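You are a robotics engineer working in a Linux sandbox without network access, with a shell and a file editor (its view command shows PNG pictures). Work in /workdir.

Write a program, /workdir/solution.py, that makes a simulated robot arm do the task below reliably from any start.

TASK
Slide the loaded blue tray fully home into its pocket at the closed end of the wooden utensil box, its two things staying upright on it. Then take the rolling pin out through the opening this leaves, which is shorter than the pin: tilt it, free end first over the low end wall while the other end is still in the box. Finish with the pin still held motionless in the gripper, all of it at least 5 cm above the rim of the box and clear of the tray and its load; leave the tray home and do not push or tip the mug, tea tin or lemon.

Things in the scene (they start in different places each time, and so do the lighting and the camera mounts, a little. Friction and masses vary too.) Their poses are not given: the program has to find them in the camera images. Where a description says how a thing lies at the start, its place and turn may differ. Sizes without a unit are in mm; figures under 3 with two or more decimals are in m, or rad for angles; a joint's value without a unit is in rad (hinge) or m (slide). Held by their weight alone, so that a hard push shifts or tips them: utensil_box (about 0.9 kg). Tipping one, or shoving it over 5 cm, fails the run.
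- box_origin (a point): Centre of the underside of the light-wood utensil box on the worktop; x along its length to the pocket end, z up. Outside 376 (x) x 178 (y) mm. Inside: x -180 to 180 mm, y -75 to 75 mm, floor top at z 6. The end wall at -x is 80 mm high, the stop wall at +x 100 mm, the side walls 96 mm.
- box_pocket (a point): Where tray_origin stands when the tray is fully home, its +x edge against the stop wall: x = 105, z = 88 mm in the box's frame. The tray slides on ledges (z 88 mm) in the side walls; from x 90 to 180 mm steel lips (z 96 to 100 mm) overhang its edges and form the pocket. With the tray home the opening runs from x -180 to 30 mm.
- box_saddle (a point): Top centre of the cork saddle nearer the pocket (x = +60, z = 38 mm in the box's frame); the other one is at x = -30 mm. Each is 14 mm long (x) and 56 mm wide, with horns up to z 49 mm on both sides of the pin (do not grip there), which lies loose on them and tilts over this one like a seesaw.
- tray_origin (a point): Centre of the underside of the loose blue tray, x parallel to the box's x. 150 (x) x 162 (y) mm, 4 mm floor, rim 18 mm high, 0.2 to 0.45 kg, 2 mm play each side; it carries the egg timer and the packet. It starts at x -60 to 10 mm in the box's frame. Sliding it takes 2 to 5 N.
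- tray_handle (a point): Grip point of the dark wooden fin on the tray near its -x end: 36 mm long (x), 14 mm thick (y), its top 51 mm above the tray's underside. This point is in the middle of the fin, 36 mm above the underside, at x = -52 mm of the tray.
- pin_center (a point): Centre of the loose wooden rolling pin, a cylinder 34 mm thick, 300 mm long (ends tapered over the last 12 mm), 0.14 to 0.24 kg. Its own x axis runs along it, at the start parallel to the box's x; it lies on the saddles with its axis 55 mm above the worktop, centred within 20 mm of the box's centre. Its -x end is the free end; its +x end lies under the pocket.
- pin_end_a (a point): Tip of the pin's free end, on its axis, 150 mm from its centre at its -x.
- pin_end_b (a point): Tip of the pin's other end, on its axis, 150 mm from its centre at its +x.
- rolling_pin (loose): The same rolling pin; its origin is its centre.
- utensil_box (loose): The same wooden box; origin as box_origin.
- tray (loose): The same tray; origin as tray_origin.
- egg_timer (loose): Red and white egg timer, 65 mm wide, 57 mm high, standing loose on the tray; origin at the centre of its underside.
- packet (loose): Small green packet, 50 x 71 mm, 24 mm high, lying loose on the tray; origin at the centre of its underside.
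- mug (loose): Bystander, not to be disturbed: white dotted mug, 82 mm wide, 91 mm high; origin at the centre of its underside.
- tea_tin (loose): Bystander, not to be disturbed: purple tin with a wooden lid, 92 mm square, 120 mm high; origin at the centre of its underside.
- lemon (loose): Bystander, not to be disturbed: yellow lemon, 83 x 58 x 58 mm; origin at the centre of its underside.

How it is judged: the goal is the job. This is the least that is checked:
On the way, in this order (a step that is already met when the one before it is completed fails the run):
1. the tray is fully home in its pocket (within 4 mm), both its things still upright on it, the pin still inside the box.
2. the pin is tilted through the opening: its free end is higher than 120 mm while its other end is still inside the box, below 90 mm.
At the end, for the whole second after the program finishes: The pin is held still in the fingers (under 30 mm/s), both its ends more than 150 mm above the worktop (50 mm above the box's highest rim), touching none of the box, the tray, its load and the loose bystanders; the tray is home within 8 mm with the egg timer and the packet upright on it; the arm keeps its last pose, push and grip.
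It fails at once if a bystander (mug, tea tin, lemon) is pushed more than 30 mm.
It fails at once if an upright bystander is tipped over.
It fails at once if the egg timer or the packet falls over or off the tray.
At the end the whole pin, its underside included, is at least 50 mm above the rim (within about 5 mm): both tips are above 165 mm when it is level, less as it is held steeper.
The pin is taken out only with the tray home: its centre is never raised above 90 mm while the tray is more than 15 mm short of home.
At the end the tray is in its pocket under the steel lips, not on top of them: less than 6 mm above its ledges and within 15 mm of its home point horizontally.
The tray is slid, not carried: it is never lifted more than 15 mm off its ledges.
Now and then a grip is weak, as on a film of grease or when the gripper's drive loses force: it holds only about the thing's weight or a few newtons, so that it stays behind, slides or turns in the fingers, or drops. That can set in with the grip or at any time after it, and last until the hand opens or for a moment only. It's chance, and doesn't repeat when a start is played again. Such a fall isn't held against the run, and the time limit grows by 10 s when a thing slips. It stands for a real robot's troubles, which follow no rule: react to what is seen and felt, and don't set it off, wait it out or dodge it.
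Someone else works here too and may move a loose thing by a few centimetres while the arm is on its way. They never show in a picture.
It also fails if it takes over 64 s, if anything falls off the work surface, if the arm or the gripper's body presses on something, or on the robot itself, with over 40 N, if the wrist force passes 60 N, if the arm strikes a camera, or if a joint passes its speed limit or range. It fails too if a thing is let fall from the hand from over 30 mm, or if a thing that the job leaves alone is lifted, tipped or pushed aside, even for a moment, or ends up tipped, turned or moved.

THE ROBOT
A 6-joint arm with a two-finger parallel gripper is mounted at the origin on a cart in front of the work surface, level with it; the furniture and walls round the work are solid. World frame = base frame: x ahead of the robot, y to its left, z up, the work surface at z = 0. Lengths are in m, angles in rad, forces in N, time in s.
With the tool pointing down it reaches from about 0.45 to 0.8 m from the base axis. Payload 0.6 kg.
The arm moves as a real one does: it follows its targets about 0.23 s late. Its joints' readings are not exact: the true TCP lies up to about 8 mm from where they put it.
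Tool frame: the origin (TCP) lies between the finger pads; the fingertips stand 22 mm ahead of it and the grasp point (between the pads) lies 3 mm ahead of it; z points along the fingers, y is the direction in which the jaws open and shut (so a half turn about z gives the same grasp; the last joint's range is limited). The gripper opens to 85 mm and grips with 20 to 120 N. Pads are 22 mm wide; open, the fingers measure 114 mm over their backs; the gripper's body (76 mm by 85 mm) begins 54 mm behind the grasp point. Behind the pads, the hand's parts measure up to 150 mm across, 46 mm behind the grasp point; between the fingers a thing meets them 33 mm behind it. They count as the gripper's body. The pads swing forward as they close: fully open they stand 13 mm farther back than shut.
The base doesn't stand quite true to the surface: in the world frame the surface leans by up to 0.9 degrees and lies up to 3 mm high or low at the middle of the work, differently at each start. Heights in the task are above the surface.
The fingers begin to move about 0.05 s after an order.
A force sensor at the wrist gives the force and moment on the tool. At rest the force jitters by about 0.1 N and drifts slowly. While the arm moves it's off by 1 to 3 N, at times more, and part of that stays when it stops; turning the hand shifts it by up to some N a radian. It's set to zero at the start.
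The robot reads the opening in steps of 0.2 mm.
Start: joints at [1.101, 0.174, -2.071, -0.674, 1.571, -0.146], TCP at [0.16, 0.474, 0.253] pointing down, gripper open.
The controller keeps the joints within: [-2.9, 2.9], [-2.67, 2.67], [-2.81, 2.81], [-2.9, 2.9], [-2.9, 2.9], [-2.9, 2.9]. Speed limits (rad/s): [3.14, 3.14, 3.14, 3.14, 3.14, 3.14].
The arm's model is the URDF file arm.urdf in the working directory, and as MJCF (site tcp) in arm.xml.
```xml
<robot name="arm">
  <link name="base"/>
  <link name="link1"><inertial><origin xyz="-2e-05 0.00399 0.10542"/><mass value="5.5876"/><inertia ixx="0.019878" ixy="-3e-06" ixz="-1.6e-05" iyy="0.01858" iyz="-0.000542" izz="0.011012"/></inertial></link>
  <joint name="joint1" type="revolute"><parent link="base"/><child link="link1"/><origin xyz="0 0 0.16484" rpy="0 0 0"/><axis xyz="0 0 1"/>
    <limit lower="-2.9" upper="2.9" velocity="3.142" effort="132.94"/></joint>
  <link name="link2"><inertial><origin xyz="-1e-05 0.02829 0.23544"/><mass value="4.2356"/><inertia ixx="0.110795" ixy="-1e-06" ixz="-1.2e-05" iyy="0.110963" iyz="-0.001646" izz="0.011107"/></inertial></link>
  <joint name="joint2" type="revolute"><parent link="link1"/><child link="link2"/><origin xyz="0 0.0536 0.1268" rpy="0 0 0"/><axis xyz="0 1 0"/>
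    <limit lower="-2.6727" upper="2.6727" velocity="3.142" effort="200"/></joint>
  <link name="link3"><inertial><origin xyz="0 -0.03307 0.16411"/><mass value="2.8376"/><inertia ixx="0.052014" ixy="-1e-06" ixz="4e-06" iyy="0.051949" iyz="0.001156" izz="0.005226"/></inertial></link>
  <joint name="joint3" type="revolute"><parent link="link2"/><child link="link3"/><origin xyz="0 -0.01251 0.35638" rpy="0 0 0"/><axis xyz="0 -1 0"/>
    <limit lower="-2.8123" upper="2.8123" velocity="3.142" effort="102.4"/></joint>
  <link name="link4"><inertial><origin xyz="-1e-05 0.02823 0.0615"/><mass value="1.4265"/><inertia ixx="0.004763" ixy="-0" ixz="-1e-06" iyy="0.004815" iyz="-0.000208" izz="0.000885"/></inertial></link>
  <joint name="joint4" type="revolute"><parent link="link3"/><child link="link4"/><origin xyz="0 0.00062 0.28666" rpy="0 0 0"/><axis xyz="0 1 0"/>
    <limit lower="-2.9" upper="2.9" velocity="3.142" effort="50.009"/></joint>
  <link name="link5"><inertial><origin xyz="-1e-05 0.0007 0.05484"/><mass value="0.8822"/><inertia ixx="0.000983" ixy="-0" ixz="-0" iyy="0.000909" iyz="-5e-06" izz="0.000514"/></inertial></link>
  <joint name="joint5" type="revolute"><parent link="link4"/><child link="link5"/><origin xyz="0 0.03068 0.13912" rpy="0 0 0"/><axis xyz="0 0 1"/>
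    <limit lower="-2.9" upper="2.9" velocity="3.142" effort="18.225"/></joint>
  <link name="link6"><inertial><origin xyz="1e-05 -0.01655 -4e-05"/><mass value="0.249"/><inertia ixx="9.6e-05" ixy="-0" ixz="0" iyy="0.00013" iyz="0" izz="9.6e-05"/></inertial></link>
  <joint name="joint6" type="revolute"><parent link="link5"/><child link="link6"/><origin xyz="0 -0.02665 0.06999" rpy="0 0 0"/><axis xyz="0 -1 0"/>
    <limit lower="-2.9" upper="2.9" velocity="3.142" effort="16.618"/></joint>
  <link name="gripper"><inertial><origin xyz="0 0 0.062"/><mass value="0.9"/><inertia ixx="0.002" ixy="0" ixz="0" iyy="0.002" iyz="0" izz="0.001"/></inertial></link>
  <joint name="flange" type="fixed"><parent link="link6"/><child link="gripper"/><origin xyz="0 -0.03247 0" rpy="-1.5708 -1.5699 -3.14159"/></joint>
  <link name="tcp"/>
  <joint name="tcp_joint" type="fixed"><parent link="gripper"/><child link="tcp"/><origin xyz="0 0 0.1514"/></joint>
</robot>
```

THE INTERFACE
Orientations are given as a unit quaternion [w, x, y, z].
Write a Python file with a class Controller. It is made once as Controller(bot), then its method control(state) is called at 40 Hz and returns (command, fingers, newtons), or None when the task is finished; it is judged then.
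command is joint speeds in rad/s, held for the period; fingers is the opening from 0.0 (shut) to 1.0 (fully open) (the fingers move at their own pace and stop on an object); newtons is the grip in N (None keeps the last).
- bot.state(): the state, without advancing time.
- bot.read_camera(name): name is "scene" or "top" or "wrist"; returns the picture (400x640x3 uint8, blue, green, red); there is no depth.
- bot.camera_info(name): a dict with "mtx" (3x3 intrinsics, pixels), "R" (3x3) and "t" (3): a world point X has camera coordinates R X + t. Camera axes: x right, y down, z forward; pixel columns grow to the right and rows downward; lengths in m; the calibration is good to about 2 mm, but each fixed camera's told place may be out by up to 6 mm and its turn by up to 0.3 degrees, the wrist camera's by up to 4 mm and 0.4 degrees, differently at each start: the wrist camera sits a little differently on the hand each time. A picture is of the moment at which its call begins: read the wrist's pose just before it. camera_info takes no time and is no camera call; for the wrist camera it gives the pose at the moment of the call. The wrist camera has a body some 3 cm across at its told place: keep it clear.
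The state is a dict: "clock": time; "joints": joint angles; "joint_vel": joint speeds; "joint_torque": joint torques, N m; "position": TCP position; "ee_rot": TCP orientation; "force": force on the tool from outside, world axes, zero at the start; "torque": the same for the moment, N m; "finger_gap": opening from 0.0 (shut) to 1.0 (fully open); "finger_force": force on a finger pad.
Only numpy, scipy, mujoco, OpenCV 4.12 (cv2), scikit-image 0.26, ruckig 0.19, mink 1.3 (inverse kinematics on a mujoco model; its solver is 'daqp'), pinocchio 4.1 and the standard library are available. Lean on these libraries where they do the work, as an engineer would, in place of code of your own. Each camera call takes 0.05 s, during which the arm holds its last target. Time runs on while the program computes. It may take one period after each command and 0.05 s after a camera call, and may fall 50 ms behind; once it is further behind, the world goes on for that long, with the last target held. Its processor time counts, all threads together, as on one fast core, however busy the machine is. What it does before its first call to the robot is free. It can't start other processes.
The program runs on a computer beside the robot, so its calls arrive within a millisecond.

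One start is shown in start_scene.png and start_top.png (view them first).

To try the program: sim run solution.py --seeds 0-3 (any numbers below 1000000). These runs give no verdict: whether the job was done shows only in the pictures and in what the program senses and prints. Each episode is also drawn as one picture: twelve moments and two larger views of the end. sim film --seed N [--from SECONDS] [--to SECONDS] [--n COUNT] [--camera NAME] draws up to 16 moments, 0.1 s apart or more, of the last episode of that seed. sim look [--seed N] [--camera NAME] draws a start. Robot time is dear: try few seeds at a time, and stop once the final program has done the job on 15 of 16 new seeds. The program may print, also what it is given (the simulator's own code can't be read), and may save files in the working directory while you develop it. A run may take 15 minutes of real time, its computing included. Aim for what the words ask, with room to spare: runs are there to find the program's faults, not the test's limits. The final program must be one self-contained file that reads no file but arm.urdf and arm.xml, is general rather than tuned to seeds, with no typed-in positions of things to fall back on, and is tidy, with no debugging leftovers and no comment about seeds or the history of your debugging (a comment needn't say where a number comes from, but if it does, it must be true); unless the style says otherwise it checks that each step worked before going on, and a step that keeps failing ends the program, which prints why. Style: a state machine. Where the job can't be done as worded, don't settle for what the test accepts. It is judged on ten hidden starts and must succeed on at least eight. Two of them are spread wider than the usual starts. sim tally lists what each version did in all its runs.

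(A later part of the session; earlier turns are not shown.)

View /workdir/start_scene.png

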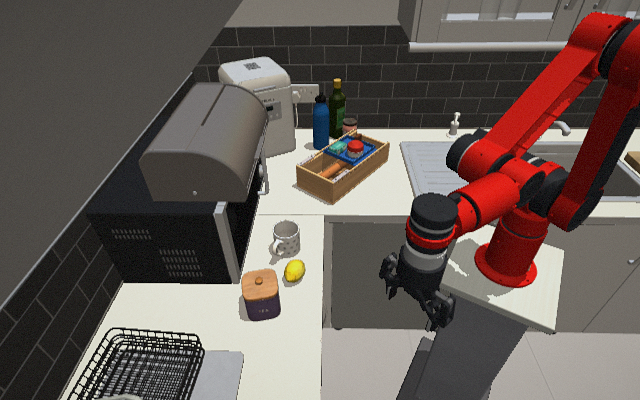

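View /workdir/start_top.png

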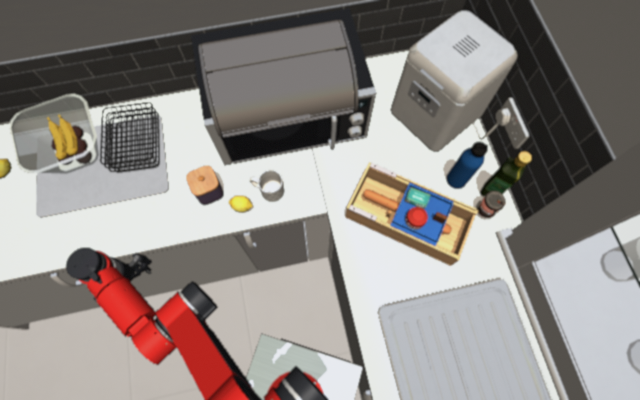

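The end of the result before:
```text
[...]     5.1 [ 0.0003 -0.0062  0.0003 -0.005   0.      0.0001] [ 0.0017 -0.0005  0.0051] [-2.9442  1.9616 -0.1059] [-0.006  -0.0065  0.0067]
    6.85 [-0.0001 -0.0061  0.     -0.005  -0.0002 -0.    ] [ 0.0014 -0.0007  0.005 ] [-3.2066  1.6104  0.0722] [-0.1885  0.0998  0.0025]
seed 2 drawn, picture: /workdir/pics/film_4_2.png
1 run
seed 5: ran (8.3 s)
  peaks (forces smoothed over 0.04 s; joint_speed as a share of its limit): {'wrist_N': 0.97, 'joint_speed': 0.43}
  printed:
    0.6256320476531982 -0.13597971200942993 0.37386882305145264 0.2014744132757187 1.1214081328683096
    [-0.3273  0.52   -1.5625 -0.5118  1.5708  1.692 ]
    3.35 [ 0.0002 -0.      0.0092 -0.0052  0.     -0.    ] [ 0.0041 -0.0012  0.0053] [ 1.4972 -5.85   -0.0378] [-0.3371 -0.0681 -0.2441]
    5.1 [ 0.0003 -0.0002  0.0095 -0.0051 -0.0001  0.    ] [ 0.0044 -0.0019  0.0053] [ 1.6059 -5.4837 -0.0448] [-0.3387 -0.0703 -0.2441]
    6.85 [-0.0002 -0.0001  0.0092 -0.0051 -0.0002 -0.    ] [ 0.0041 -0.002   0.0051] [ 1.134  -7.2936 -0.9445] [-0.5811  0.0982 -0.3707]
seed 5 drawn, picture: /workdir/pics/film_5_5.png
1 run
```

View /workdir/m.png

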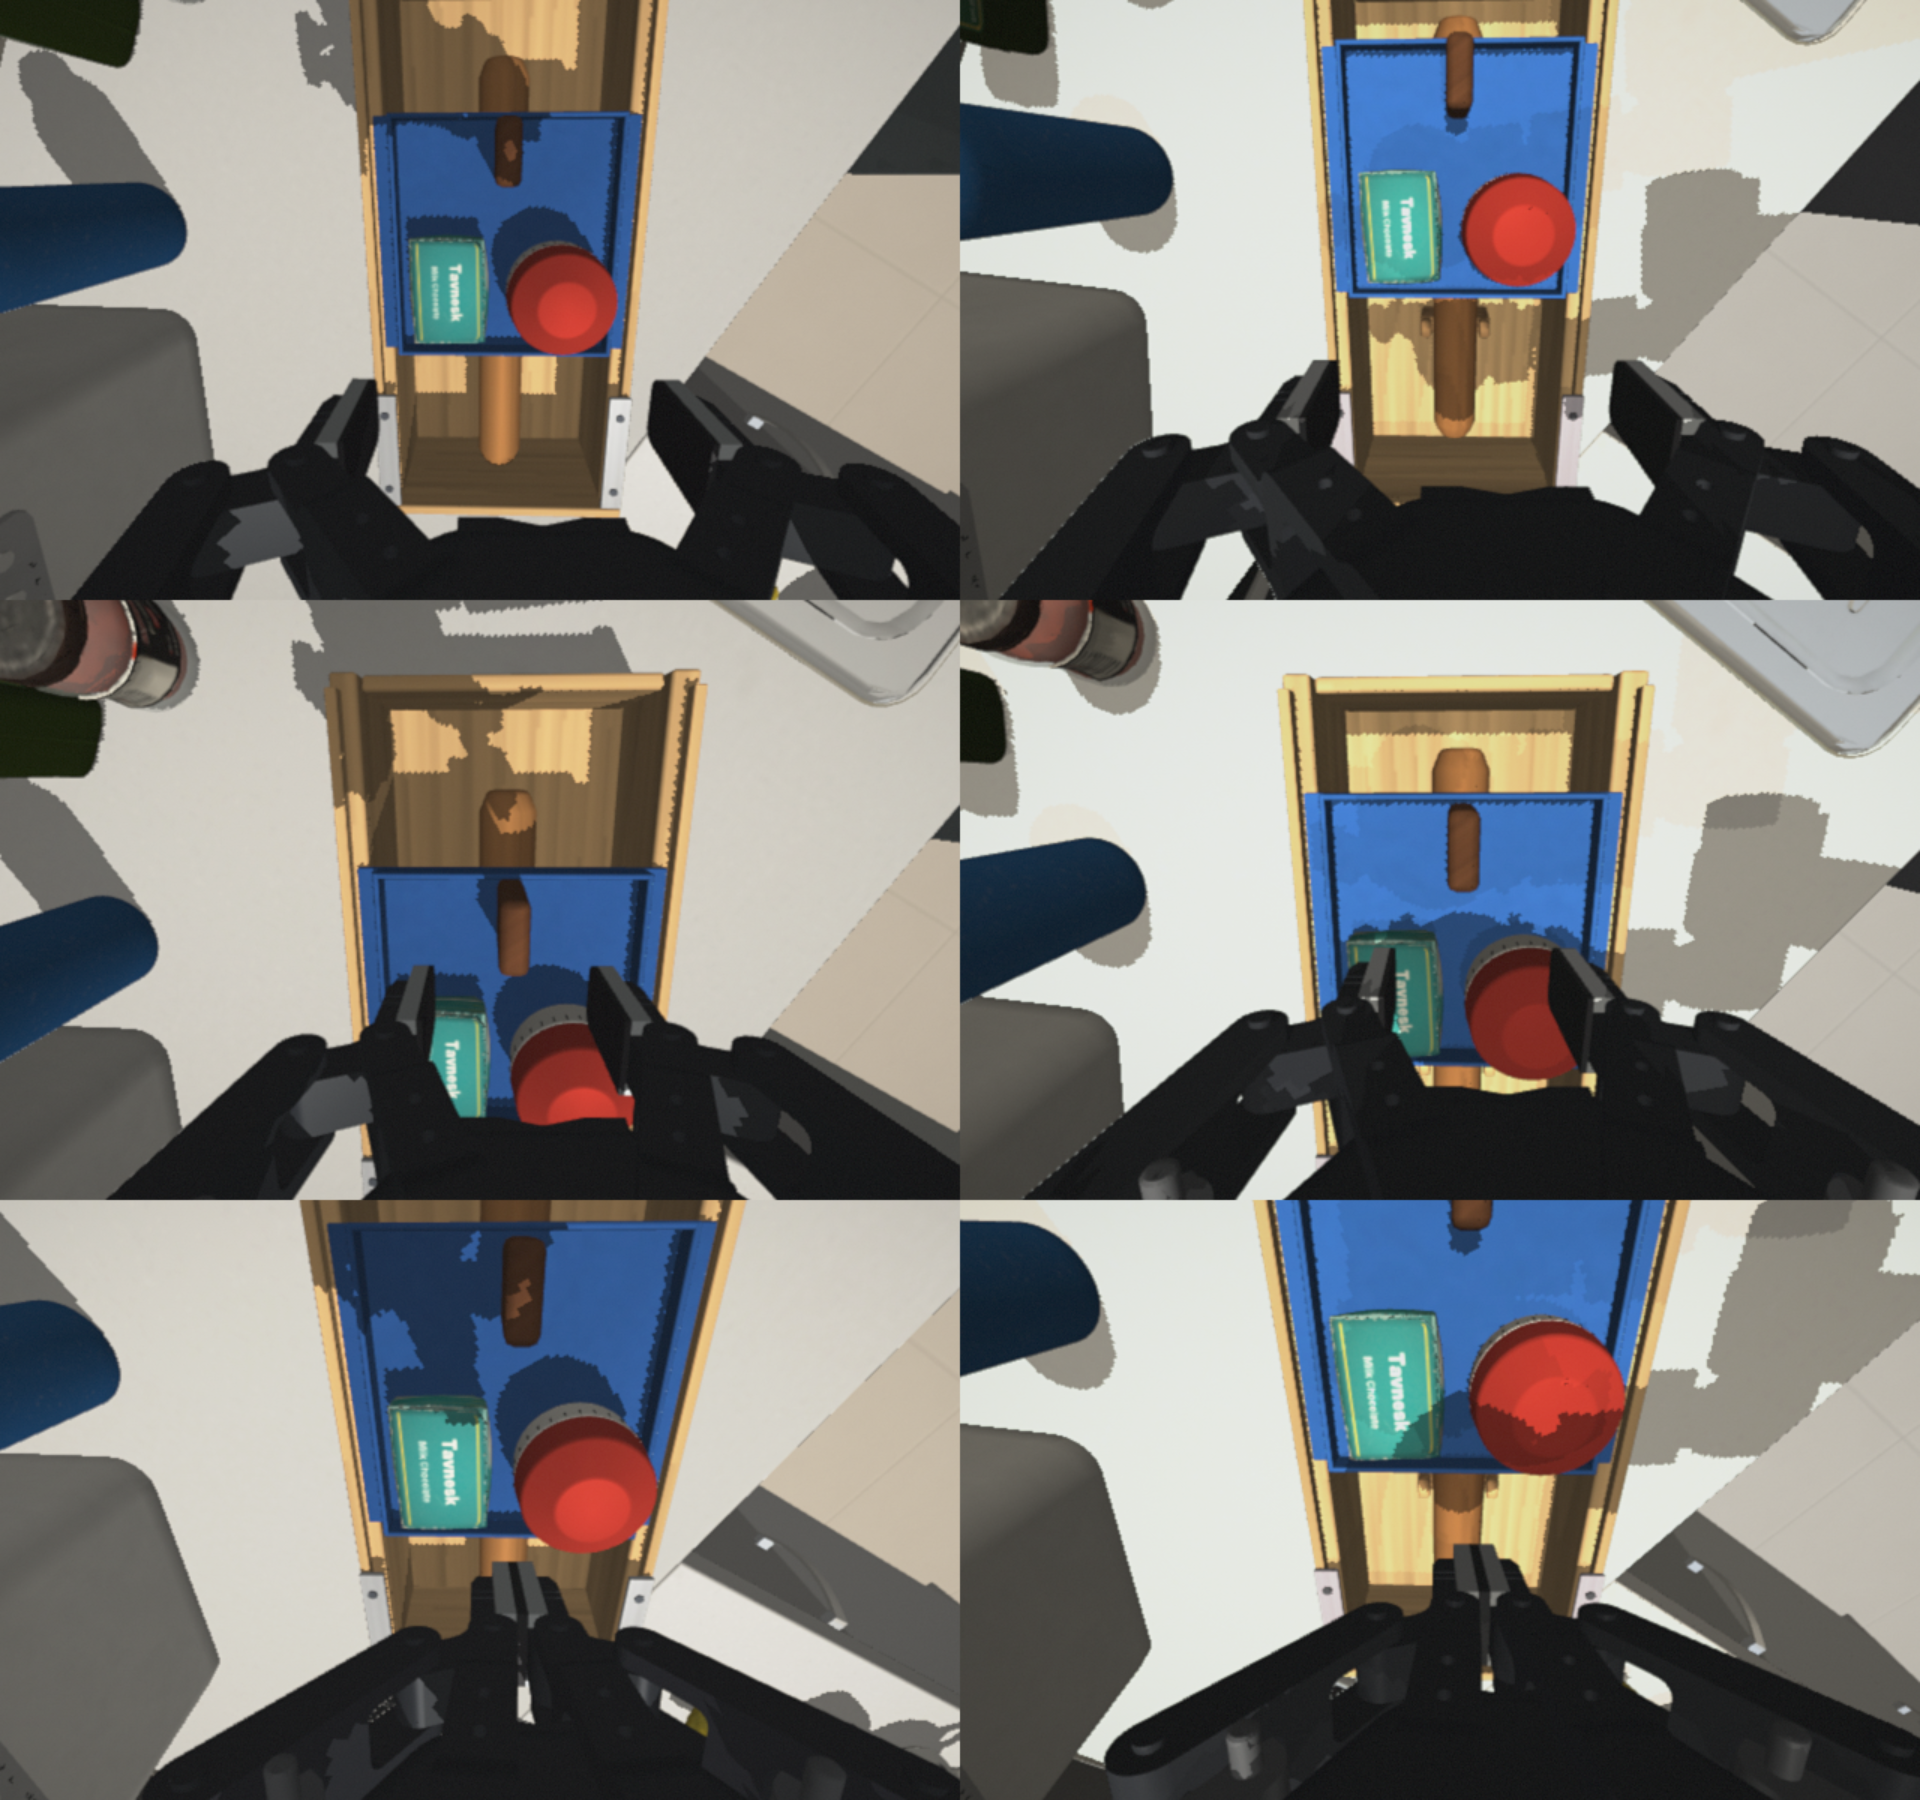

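```bash
cd /workdir; cat > t3.py <<'E'
import pickle,cv2,numpy as np
from scipy.spatial.transform import Rotation as Ro
np.set_printoptions(precision=4,suppress=True,linewidth=170)
rows=[]
for i in (0,1):
    L,log=pickle.load(open(f'd/q{i}.pkl','rb'))
    for k in list(range(0,12,2))+list(range(20,200,8)):
        st,q=log[k];print('%.3f'%st['clock'],st['joints']-q,st['force'],st['torque'],'%.3f'%st['finger_gap'])
    print(log[0][0]['joints'])
    for D in L:
        st=D['st'];c=D['wrist'][1];Rt=Ro.from_quat(np.roll(st['ee_rot'],-1)).as_matrix()
        o=Rt.T@(-c['R'].T@c['t']-st['position'])
        u=c['mtx']@(c['R']@(st['position']+Rt@[.011,0,.022])+c['t'])
        print(o,Ro.from_matrix(Rt.T@c['R'].T).as_euler('xyz',degrees=True),u[:2]/u[2]*1.5,c['mtx'][[0,0,1],[0,2,2]])
    im=L[2]['wrist'][0];f=cv2.GaussianBlur(im,(0,0),.7).astype(np.float32)/255
    h=cv2.cvtColor(f,cv2.COLOR_BGR2HSV)
    rows.append(np.hstack([im,cv2.applyColorMap(np.uint8(np.clip(h[...,0]*4,0,255)),cv2.COLORMAP_JET),cv2.applyColorMap(np.uint8(h[...,1]*255),cv2.COLORMAP_JET)]))
    im=cv2.resize(L[0]['top'][0][120:280,290:546],(640,400));h=cv2.cvtColor(im.astype(np.float32)/255,cv2.COLOR_BGR2HSV)
    rows.append(np.hstack([L[2]['scene' if i else 'top'][0],cv2.applyColorMap(np.uint8(np.clip(h[...,0]*4,0,255)),cv2.COLORMAP_JET),cv2.applyColorMap(np.uint8(h[...,1]*255),cv2.COLORMAP_JET)]))
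cv2.imwrite('m.png',np.vstack(rows))
E
python3 t3.py; python3 -c "import matplotlib"
```

View /workdir/m.png

```text
0.000 [ 0. -0. -0. -0.  0. -0.] [0. 0. 0.] [-0.0001  0.0011  0.0009] 1.000
0.200 [ 0.0004 -0.0001 -0.0001 -0.     -0.     -0.0005] [-0.0709 -0.1074 -0.1738] [-0.0016  0.0012 -0.0006] 1.000
0.250 [ 0.0016 -0.0004 -0.0006 -0.0002 -0.     -0.0023] [-0.0029 -0.1293  0.0177] [ 0.0014 -0.0006 -0.0043] 1.000
0.300 [ 0.0043 -0.0011 -0.0016 -0.0005  0.     -0.006 ] [ 0.0631 -0.1171 -0.0273] [-0.0035  0.0069  0.0027] 1.000
0.350 [ 0.0089 -0.0023 -0.0034 -0.0011  0.     -0.0123] [ 0.008  -0.1577 -0.0888] [0.0033 0.0003 0.005 ] 1.000
0.400 [ 0.0155 -0.0041 -0.0059 -0.0019  0.0001 -0.0208] [-0.2695  0.0126 -0.1549] [0.0108 0.0198 0.0043] 1.000
0.650 [ 0.0699 -0.0238 -0.0271 -0.0128  0.0002 -0.0949] [-1.2474  0.4213  0.2318] [ 0.0006  0.0494 -0.0034] 1.000
0.850 [ 0.1282 -0.0398 -0.0501 -0.021   0.0002 -0.1755] [-0.8684 -0.2027  0.0188] [ 0.0079  0.0486 -0.0017] 1.000
1.050 [ 0.1847 -0.0541 -0.0721 -0.0282  0.0003 -0.2531] [-1.1678 -0.6053  0.2128] [ 0.0478  0.0463 -0.0104] 1.000
1.250 [ 0.2272 -0.0647 -0.0887 -0.0335  0.0002 -0.3121] [-1.7575 -0.7738 -0.7388] [ 0.0573  0.0209 -0.0183] 1.000
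1.450 [ 0.2484 -0.0696 -0.097  -0.0363  0.0002 -0.3419] [-1.6907  0.2894 -1.5921] [ 0.0645 -0.0145 -0.031 ] 1.000
1.650 [ 0.2445 -0.0681 -0.0956 -0.036   0.0001 -0.3376] [-2.5575  0.1421 -0.2209] [ 0.0468 -0.0461 -0.0294] 1.000
1.850 [ 0.2162 -0.0603 -0.0849 -0.0325  0.     -0.3   ] [-2.2717  0.3348 -0.6198] [-0.0042 -0.069  -0.0251] 1.000
2.050 [ 0.1681 -0.0476 -0.0666 -0.0266 -0.0001 -0.2351] [-2.5311 -0.2116  0.1859] [-0.0386 -0.0607 -0.0224] 1.000
2.250 [ 0.1089 -0.0321 -0.0439 -0.0193 -0.0002 -0.1546] [-3.8742 -0.0114  0.1501] [-0.0724 -0.0489 -0.0116] 1.000
2.450 [ 0.0515 -0.0171 -0.0216 -0.0121 -0.0002 -0.0757] [-3.5332  0.8491 -0.1485] [-0.0695 -0.0218 -0.009 ] 1.000
2.650 [ 0.0128 -0.0073 -0.0063 -0.007  -0.0002 -0.0212] [-3.2143  1.4885 -0.4617] [-0.065   0.0008 -0.0077] 1.000
2.850 [ 0.003  -0.0061 -0.0011 -0.0055  0.     -0.0037] [-3.3377  2.0589 -0.114 ] [-0.0218 -0.0088  0.0189] 1.000
3.050 [ 0.0013 -0.0061 -0.0002 -0.0051  0.     -0.0006] [-3.1254  1.8677  0.0149] [-0.0131 -0.0118  0.0127] 1.000
3.250 [ 0.0005 -0.0061 -0.     -0.0051  0.     -0.0001] [-3.0998  1.8521 -0.0036] [-0.0096 -0.0021  0.0129] 1.000
3.600 [ 0.002  -0.0063  0.0036 -0.0014  0.      0.0019] [-3.0643  1.9922  0.1563] [-0.0078  0.002   0.0015] 0.935
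3.800 [ 0.0218 -0.0099  0.0383  0.0354  0.0001  0.0217] [-2.8406  2.5288  0.6981] [ 0.0167 -0.0268  0.0105] 0.611
4.000 [ 0.0458 -0.019   0.0698  0.0766  0.0002  0.0453] [-2.55    2.983   0.2449] [ 0.0257 -0.0164  0.0045] 0.599
4.200 [ 0.0475 -0.0258  0.0634  0.0783  0.      0.0481] [-3.3311  2.2568  0.2562] [-0.0005 -0.0178 -0.0094] 0.599
4.400 [ 0.0239 -0.018   0.0301  0.0389 -0.0001  0.0258] [-3.7755  1.6741 -0.5384] [-0.0355  0.0075 -0.0049] 0.599
4.600 [ 0.0048 -0.0086  0.0068  0.0049 -0.0001  0.0059] [-3.1861  1.7257 -0.1057] [-0.0181 -0.0036  0.0145] 0.599
4.800 [ 0.0013 -0.0068  0.0017 -0.0035  0.      0.001 ] [-3.0053  2.0457 -0.0389] [ 0.0017 -0.0022  0.0014] 0.599
5.000 [ 0.0006 -0.0063  0.0005 -0.0048  0.      0.0001] [-3.1019  2.0984 -0.1519] [ 0.0001 -0.0008 -0.0018] 0.599
5.350 [-0.0006 -0.0061 -0.0003 -0.005  -0.0041 -0.0006] [-3.0583  2.0487  0.0368] [-0.0009 -0.0049  0.0076] 0.531
[ 1.1007  0.1797 -2.0709 -0.6686  1.5708 -0.1462]
[ 0.0687 -0.0123 -0.1204] [-15.8061  -0.007   90.0003] [509.5918 347.5302] [304.9416 315.1348 198.2301]
[ 0.0687 -0.0123 -0.1204] [-15.806   -0.0069  90.0004] [509.5954 347.5344] [304.9416 315.1348 198.2301]
[ 0.0687 -0.0123 -0.1204] [-15.806   -0.0069  90.0003] [509.5939 347.5329] [304.9416 315.1348 198.2301]
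[ 0.0687 -0.0123 -0.1204] [-15.8061  -0.0069  90.0003] [509.5941 347.5297] [304.9416 315.1348 198.2301]
0.000 [ 0. -0. -0. -0.  0. -0.] [0. 0. 0.] [-0.0093 -0.0033 -0.0008] 1.000
0.200 [ 0.0004 -0.0001 -0.0001 -0.     -0.     -0.0005] [ 0.0047 -0.1026  0.1306] [-0.0021 -0.0051  0.0061] 1.000
0.250 [ 0.0016 -0.0004 -0.0006 -0.0002 -0.     -0.0021] [ 0.0263 -0.2515 -0.0711] [ 0.0001  0.0067 -0.0005] 1.000
0.300 [ 0.0044 -0.0011 -0.0016 -0.0005 -0.     -0.0057] [ 0.046 -0.076 -0.028] [-0.0174 -0.0026  0.0043] 1.000
0.350 [ 0.009  -0.0022 -0.0033 -0.001  -0.     -0.0117] [-0.0268 -0.008   0.0362] [-0.0077  0.0023  0.0001] 1.000
0.400 [ 0.0157 -0.0038 -0.0055 -0.0016  0.0001 -0.0197] [-0.3581 -0.1886 -0.2383] [-0.0116  0.0135  0.0135] 1.000
0.650 [ 0.0708 -0.0184 -0.0188 -0.0119  0.0002 -0.0897] [-0.4013  0.3514  0.0563] [-0.0228  0.0479  0.0104] 1.000
0.850 [ 0.13   -0.032  -0.0394 -0.0194  0.0002 -0.1657] [ 0.47    0.1845 -0.6315] [0.0066 0.035  0.0112] 1.000
1.050 [ 0.1873 -0.0456 -0.06   -0.0257  0.0003 -0.2391] [-0.9536  0.8877  0.3517] [ 0.0356 -0.0107 -0.0067] 1.000
1.250 [ 0.2305 -0.0555 -0.0755 -0.0306  0.0002 -0.2948] [0.6584 0.7039 0.8617] [ 0.0315 -0.1121 -0.0379] 1.000
1.450 [ 0.2519 -0.0602 -0.0832 -0.033   0.0002 -0.3229] [ 4.5654 -0.8907 -0.3766] [-0.0236 -0.2094 -0.0911] 1.000
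1.650 [ 0.248  -0.0587 -0.082  -0.0327  0.0001 -0.3189] [ 4.9449 -0.2879 -0.2186] [-0.124  -0.2623 -0.1519] 1.000
1.850 [ 0.2193 -0.0514 -0.072  -0.0297  0.     -0.2834] [ 5.5522 -4.0262 -1.0065] [-0.2393 -0.2672 -0.2075] 1.000
2.050 [ 0.1705 -0.0394 -0.0548 -0.0244 -0.0001 -0.2221] [ 5.2796 -5.5717  0.9222] [-0.3386 -0.2243 -0.2417] 1.000
2.250 [ 0.1105 -0.0247 -0.0336 -0.0178 -0.0002 -0.146 ] [ 1.8435 -6.5789  0.3608] [-0.3959 -0.1521 -0.2546] 1.000
2.450 [ 0.0522 -0.0105 -0.0128 -0.0114 -0.0002 -0.0715] [ 1.7058 -7.4102  0.5232] [-0.4107 -0.1217 -0.2557] 1.000
2.650 [ 0.013  -0.0013  0.0019 -0.0068 -0.0002 -0.02  ] [ 1.5118 -6.535   0.3667] [-0.3933 -0.0769 -0.2607] 1.000
2.850 [ 0.0031 -0.0002  0.0077 -0.0056  0.     -0.0035] [ 1.5336 -5.8478  0.1485] [-0.3534 -0.0689 -0.252 ] 1.000
3.050 [ 0.0012 -0.0001  0.0088 -0.0052  0.     -0.0005] [ 1.5258 -5.8122 -0.0691] [-0.3536 -0.0556 -0.2327] 1.000
3.250 [ 0.0004 -0.      0.0091 -0.0052  0.     -0.0001] [ 1.4813 -5.7441 -0.0726] [-0.3415 -0.0603 -0.2501] 1.000
3.600 [ 0.002  -0.0006  0.0121 -0.0018  0.      0.002 ] [ 1.3416 -5.8388 -0.1084] [-0.3552 -0.0677 -0.2487] 0.935
3.800 [ 0.0225 -0.0079  0.041   0.033   0.0001  0.0224] [ 1.7854 -5.7471  0.184 ] [-0.3296 -0.0832 -0.2642] 0.611
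4.000 [ 0.047  -0.0212  0.0656  0.0714  0.0002  0.0465] [ 2.277  -5.1871  0.2128] [-0.328  -0.0839 -0.2474] 0.599
4.200 [ 0.0483 -0.0276  0.0587  0.0724  0.      0.049 ] [ 1.386  -5.8648  0.3651] [-0.3577 -0.069  -0.2502] 0.599
4.400 [ 0.0242 -0.0158  0.032   0.0355 -0.0001  0.0261] [ 1.964  -6.1144 -0.1256] [-0.3674 -0.0703 -0.2532] 0.599
4.600 [ 0.0049 -0.0033  0.0143  0.004  -0.0001  0.006 ] [ 1.5129 -6.0535 -0.1982] [-0.3732 -0.0609 -0.2585] 0.599
4.800 [ 0.0014 -0.001   0.0106 -0.0038 -0.0001  0.001 ] [ 1.4963 -5.8042 -0.2662] [-0.3537 -0.0787 -0.2476] 0.599
5.000 [ 0.0006 -0.0004  0.0096 -0.005  -0.0001  0.0001] [ 1.4426 -5.7191  0.0412] [-0.3393 -0.079  -0.2421] 0.599
5.350 [-0.0006  0.0001  0.009  -0.0058 -0.0043 -0.0006] [ 1.6324 -5.754   0.0427] [-0.3428 -0.0698 -0.2461] 0.531
[ 1.1007  0.1737 -2.0801 -0.6685  1.5708 -0.1462]
[ 0.0687 -0.0123 -0.1204] [-15.8063  -0.0069  90.0004] [509.5913 347.5307] [304.9416 315.1348 198.2301]
[ 0.0687 -0.0123 -0.1204] [-15.8061  -0.0071  90.0002] [509.5944 347.5303] [304.9416 315.1348 198.2301]
[ 0.0687 -0.0123 -0.1204] [-15.8061  -0.0071  90.0003] [509.5961 347.5278] [304.9416 315.1348 198.2301]
[ 0.0687 -0.0123 -0.1204] [-15.8061  -0.0071  90.0003] [509.5958 347.534 ] [304.9416 315.1348 198.2301]
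Traceback (most recent call last):
  File "<string>", line 1, in <module>
    import matplotlib
ModuleNotFoundError: No module named 'matplotlib'
```

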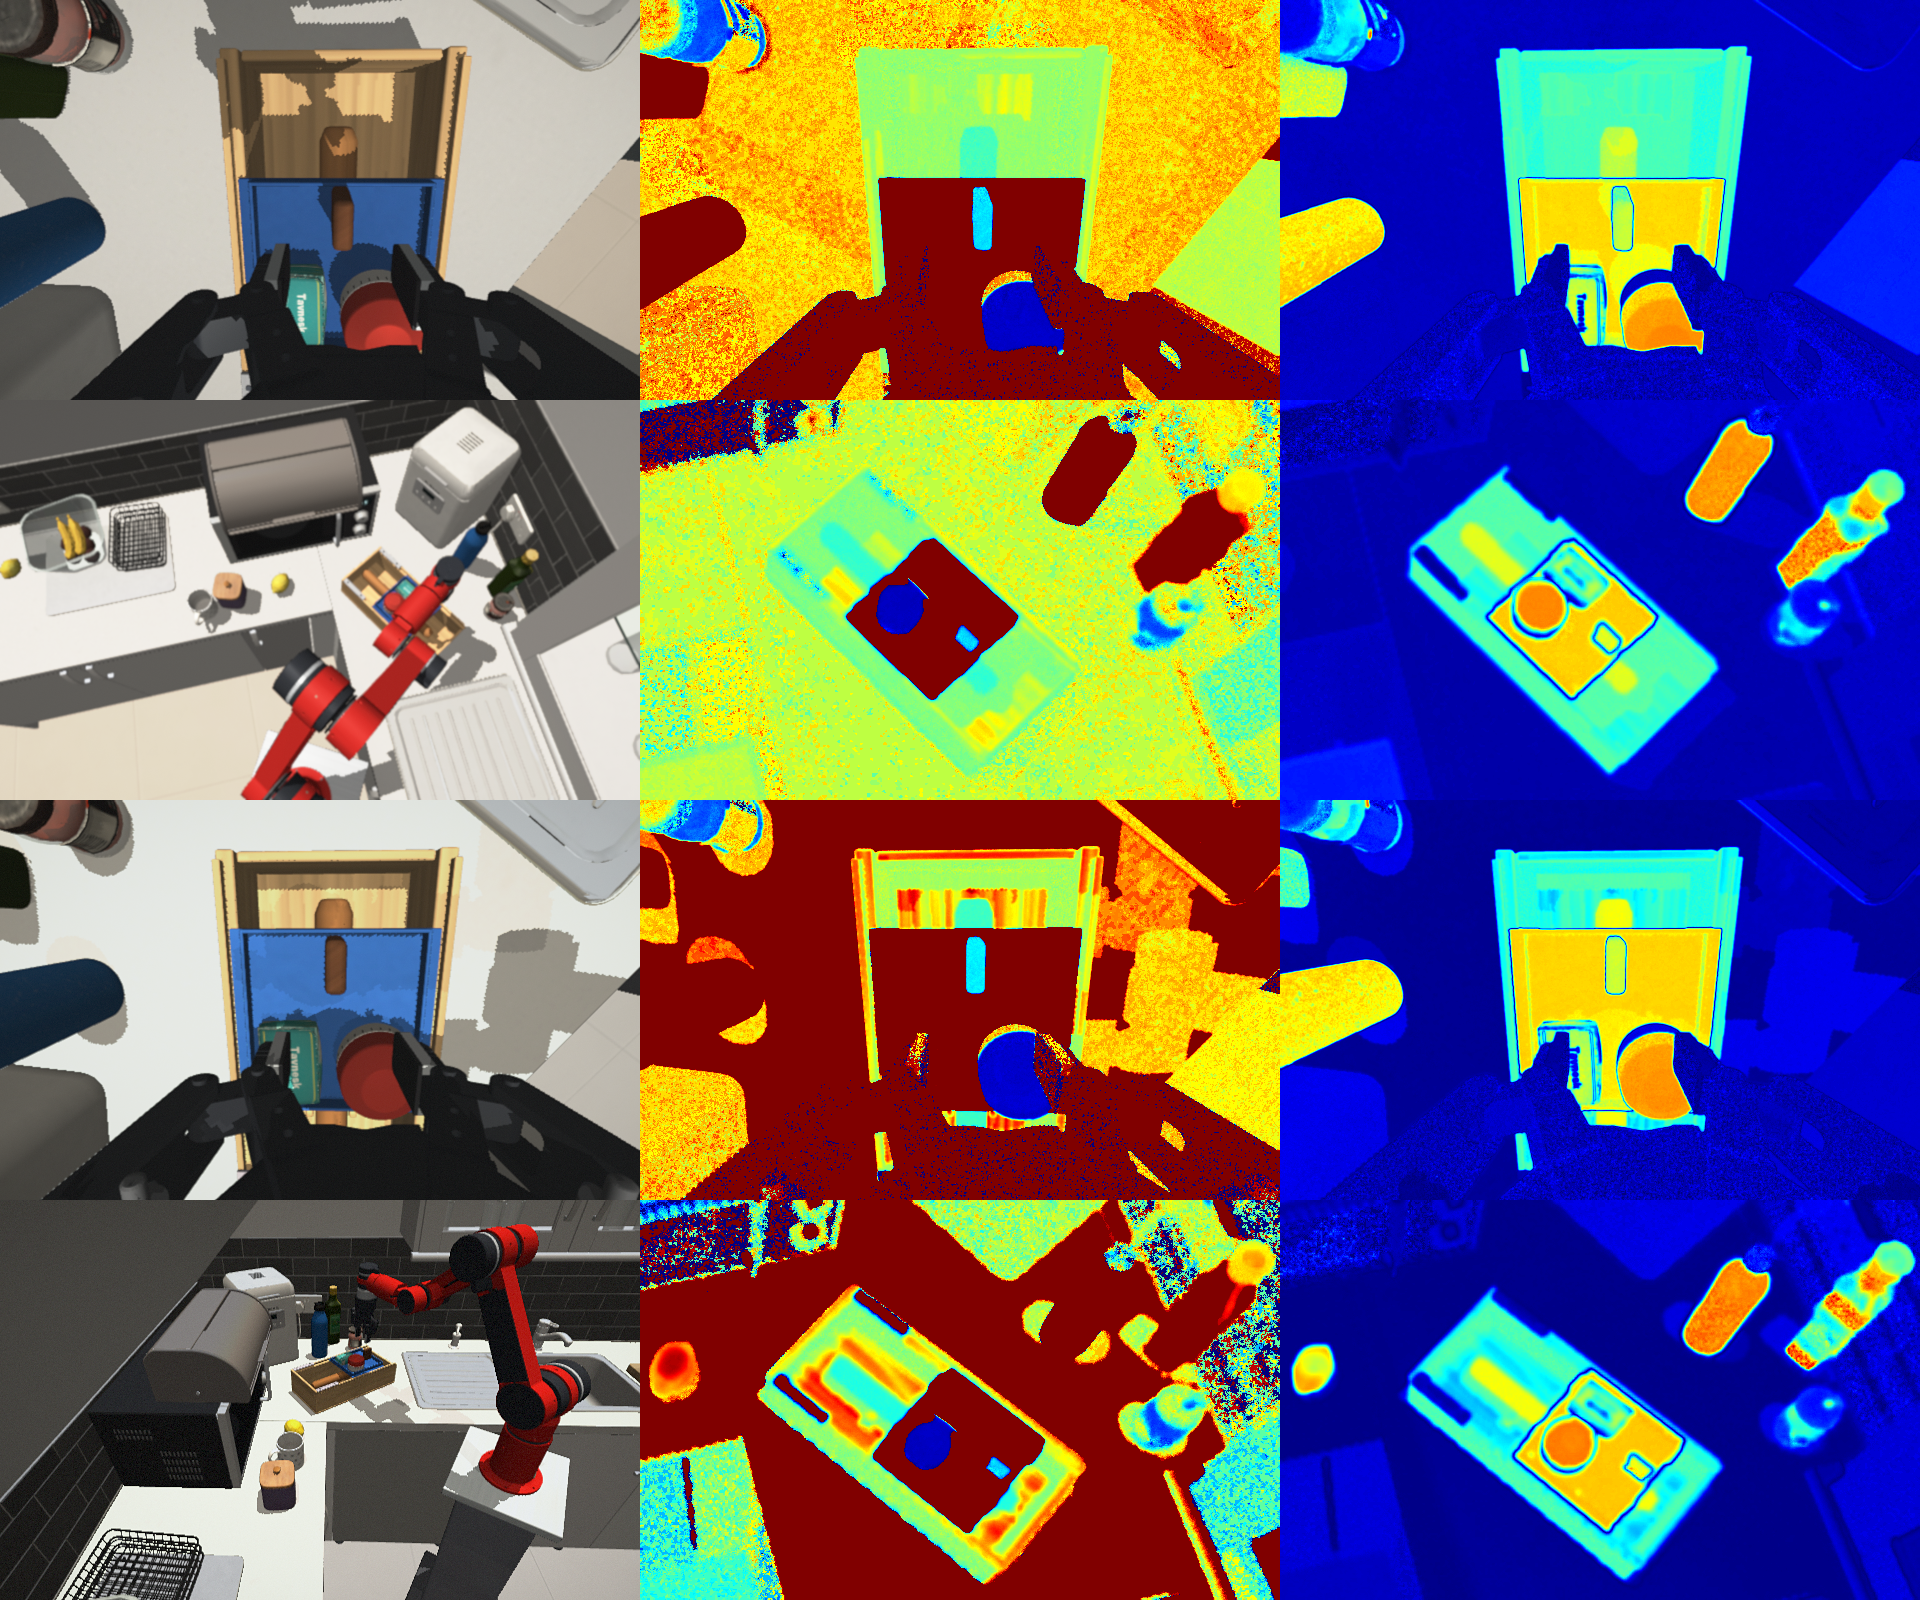

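```bash
cd /workdir; cat > t4.py <<'E'
import pickle,cv2,numpy as np,mujoco,mink
from scipy.spatial.transform import Rotation as Ro
np.set_printoptions(precision=3,suppress=True,linewidth=170)
D=pickle.load(open('d/p0.pkl','rb'))
def P(n): c=D[n][1]; return c['mtx']@np.c_[c['R'],c['t']]
X=cv2.triangulatePoints(P('top'),P('scene'),np.array([80.,262]),np.array([449.,203]))[:,0];print('cap',X[:3]/X[3])
m=mujoco.MjModel.from_xml_path('arm.xml');cf=mink.Configuration(m);task=mink.FrameTask('tcp','site',1.,.3)
def clear(x,y,a,px,pz,t):
    a=np.radians(a);B=Ro.from_euler('z',a).as_matrix();R=B@Ro.from_euler('y',180-t,degrees=True).as_matrix()
    cf.update(np.array([-.4,.5,-1.5,-.5,1.57,-.4-a+np.pi]));task.set_target(mink.SE3.from_rotation_and_translation(mink.SO3.from_matrix(R),np.array([x,y,0])+B@[px,0,pz]))
    for i in range(20): cf.integrate_inplace(mink.solve_ik(cf,[task],1.,'daqp',damping=1e-4),1.)
    d=cf.data;pts=[]
    def cap(b,p,q,r):
        for u in np.linspace(0,1,8): pts.append([*(d.body(b).xpos+d.body(b).xmat.reshape(3,3)@(np.array(p)*(1-u)+np.array(q)*u)),r])
    cap('gripper',[0,0,.03],[0,0,-.105],.047);cap('link4',[0,.03,0],[0,.03,.2],.045);cap('link4',[0,-.07,0],[0,.04,0],.05);cap('link3',[0,-.04,0],[0,-.04,.28],.05)
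    p=np.array(pts);v=p[:,:3]-[.493,-.316,.455]
    e=np.c_[v[:,:2]@[-.518,.855],v[:,:2]@[.855,.518],-v[:,2]]
    return (np.linalg.norm(np.maximum(e,0),axis=1)+np.minimum(e.max(1),0)-p[:,3]).min()*1000
poses=dict(A=(-.07,.2,0),B=(-.11,.19,-12),prepush=(-.16,.175,0),hover=(-.04,.15,20),out=(-.14,.115,2),f0=(-.14,.19,20),f8=(-.14,.21,12),f20=(-.13,.24,0),f0b=(-.10,.19,20),f0c=(-.06,.195,20),f0d=(-.14,.19,14))
print(list(poses))
for b in [(.644,-.155,82),(.638,-.126,59),(.625,-.136,64),(.61,-.16,58),(.60,-.17,50),(.58,-.19,65),(.62,-.19,90)]:
    print(b,np.array([clear(*b,*p) for p in poses.values()]).round())
E
python3 t4.py; for s in 10 11 12 13 14 15 16 17 18 19 20 21; do sim look --seed $s --camera top; done >/dev/null; ls pics;  python3 -c "
import cv2,numpy as np,glob,os
F=sorted(glob.glob('pics/look*'),key=os.path.getmtime)[-12:]
I=[cv2.imread(f)[80:380,200:600] for f in F]
cv2.imwrite('m.png',np.vstack([np.hstack(I[i:i+4]) for i in range(0,12,4)]))"
```

View /workdir/m.png

```text
cap [0.159 0.481 0.507]
['A', 'B', 'prepush', 'hover', 'out', 'f0', 'f8', 'f20', 'f0b', 'f0c', 'f0d']
(0.644, -0.155, 82) [83. 96. 55. 80. 98.  7. 15. 45. 28. 48. 21.]
(0.638, -0.126, 59) [123. 127.  38.  83.  78. -15.   4.  61.  14.  49.  -0.]
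(0.625, -0.136, 64) [108. 118.  28.  72.  70. -19.  -3.  47.   7.  37.  -7.]
(0.61, -0.16, 58) [ 78.  92.  -2.  47.  50. -23. -39.  19. -19.   6. -31.]
(0.6, -0.17, 50) [ 64.  78. -13.  37.  43. -23. -40.   5. -21.  -7. -30.]
(0.58, -0.19, 65) [ 38.  52. -22.  25.  38. -23. -53. -17. -23. -21. -31.]
(0.62, -0.19, 90) [ 72.  87.  38.  58.  81. -23.  -9.  22.   0.  24.  -5.]
film_4_2.png
film_5_5.png
look_1.png
look_10.png
look_11.png
look_12.png
look_13.png
look_14.png
look_15.png
look_16.png
look_17.png
look_18.png
look_19.png
look_2.png
look_20.png
look_3.png
look_4.png
look_5.png
look_6.png
look_7.png
look_8.png
look_9.png
```

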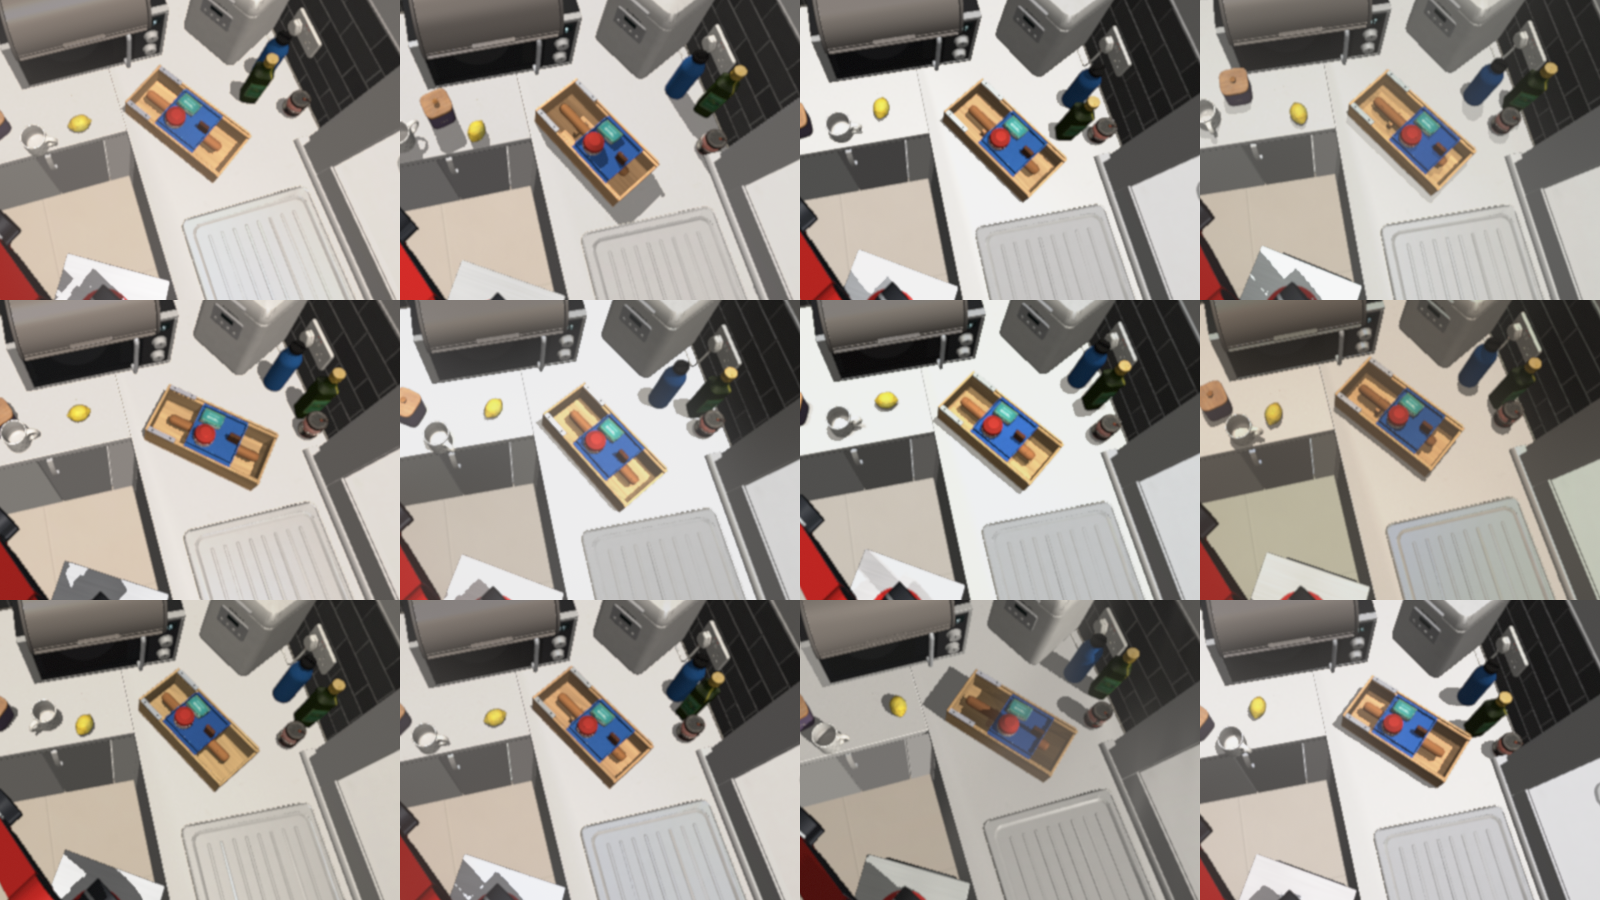

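```bash
cd /workdir; python3 - <<'E'
s=open('t4.py').read()
s=s.replace("pz,t):","pz,t,r=0):").replace("R=B@Ro","R=B@Ro.from_euler('x',-r,degrees=True).as_matrix()@Ro").replace("[0,-.04,.28],.05","[0,-.04,.28],.045")
s=s[:s.index('poses=')]+'''
poses=dict(A=(-.07,.2,0),B=(-.11,.19,-12,15),pre=(-.155,.17,0),pre10=(-.155,.17,0,10),pre20=(-.155,.17,0,20),push=(-.155,.113,0),push8=(-.155,.113,0,8),hover=(-.04,.15,20),out=(-.14,.115,2),mid=(-.14,.152,11,17),f25=(-.14,.19,20,25),f35=(-.14,.19,20,35),rehover=(-.16,.16,5))
print(list(poses))
for b in [(.644,-.155,82),(.638,-.126,59),(.625,-.136,64),(.61,-.16,58),(.60,-.17,50),(.58,-.19,65),(.62,-.19,90),(.66,-.19,50)]:
    print(b,np.array([clear(*b,*p) for p in poses.values()]).round())
    clear(*b,*poses['f35']);print('      ',cf.q,cf.data.body('link4').xpos)
'''
open('t4.py','w').write(s)
E
python3 t4.py; python3 -c "
import pickle,cv2,numpy as np
cv2.imwrite('m.png',cv2.resize(np.vstack([np.hstack([pickle.load(open(f'd/q{i}.pkl','rb'))[0][2]['wrist'][0][a:a+110,200:480] for i in (0,1)]) for a in (35,215)]),None,fx=3.5,fy=3.5,interpolation=cv2.INTER_CUBIC))"
```

View /workdir/m.png

```text
cap [0.159 0.481 0.507]
['A', 'B', 'pre', 'pre10', 'pre20', 'push', 'push8', 'hover', 'out', 'mid', 'f25', 'f35', 'rehover']
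(0.644, -0.155, 82) [83. 93. 61. 39. 17. 96. 77. 80. 98. 25. -0. 21. 54.]
       [-0.726  0.831 -1.777 -1.362  2.193  0.978] [ 0.334 -0.241  0.285]
(0.638, -0.126, 59) [123. 138.  44.  44.  65.  75.  74.  83.  78.  45.  38.  77.  26.]
       [-0.67   0.865 -2.117 -1.979  1.991  1.455] [ 0.274 -0.164  0.24 ]
(0.625, -0.136, 64) [108. 118.  34.  25.  45.  67.  62.  72.  70.  30.  20.  57.  19.]
       [-0.714  0.838 -2.096 -1.875  2.059  1.329] [ 0.272 -0.181  0.25 ]
(0.61, -0.16, 58) [78. 99.  4. 11. 45. 49. 51. 47. 50. 35. 30. 68. -3.]
       [-0.757  0.843 -2.164 -1.976  2.028  1.389] [ 0.25  -0.179  0.245]
(0.6, -0.17, 50) [64. 99. -7. 23. 65. 43. 56. 37. 43. 53. 57. 97. -6.]
       [-0.762  0.867 -2.252 -2.139  1.956  1.514] [ 0.23  -0.162  0.236]
(0.58, -0.19, 65) [ 38.  58. -16. -12.  19.  39.  41.  25.  38.  18.   4.  38.  -7.]
       [-0.854  0.785 -2.129 -1.774  2.131  1.167] [ 0.24  -0.211  0.265]
(0.62, -0.19, 90) [72. 49. 44. 17.  1. 80. 61. 58. 81. 17. -0. 21. 37.]
       [-0.783  0.807 -1.658 -1.075  2.243  0.739] [ 0.339 -0.279  0.314]
(0.66, -0.19, 50) [ 84. 102.  21.  12.  30.  58.  54.  61.  60.  22.  17.  57.   6.]
       [-0.709  0.902 -2.021 -1.96   1.926  1.56 ] [ 0.287 -0.191  0.233]
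```

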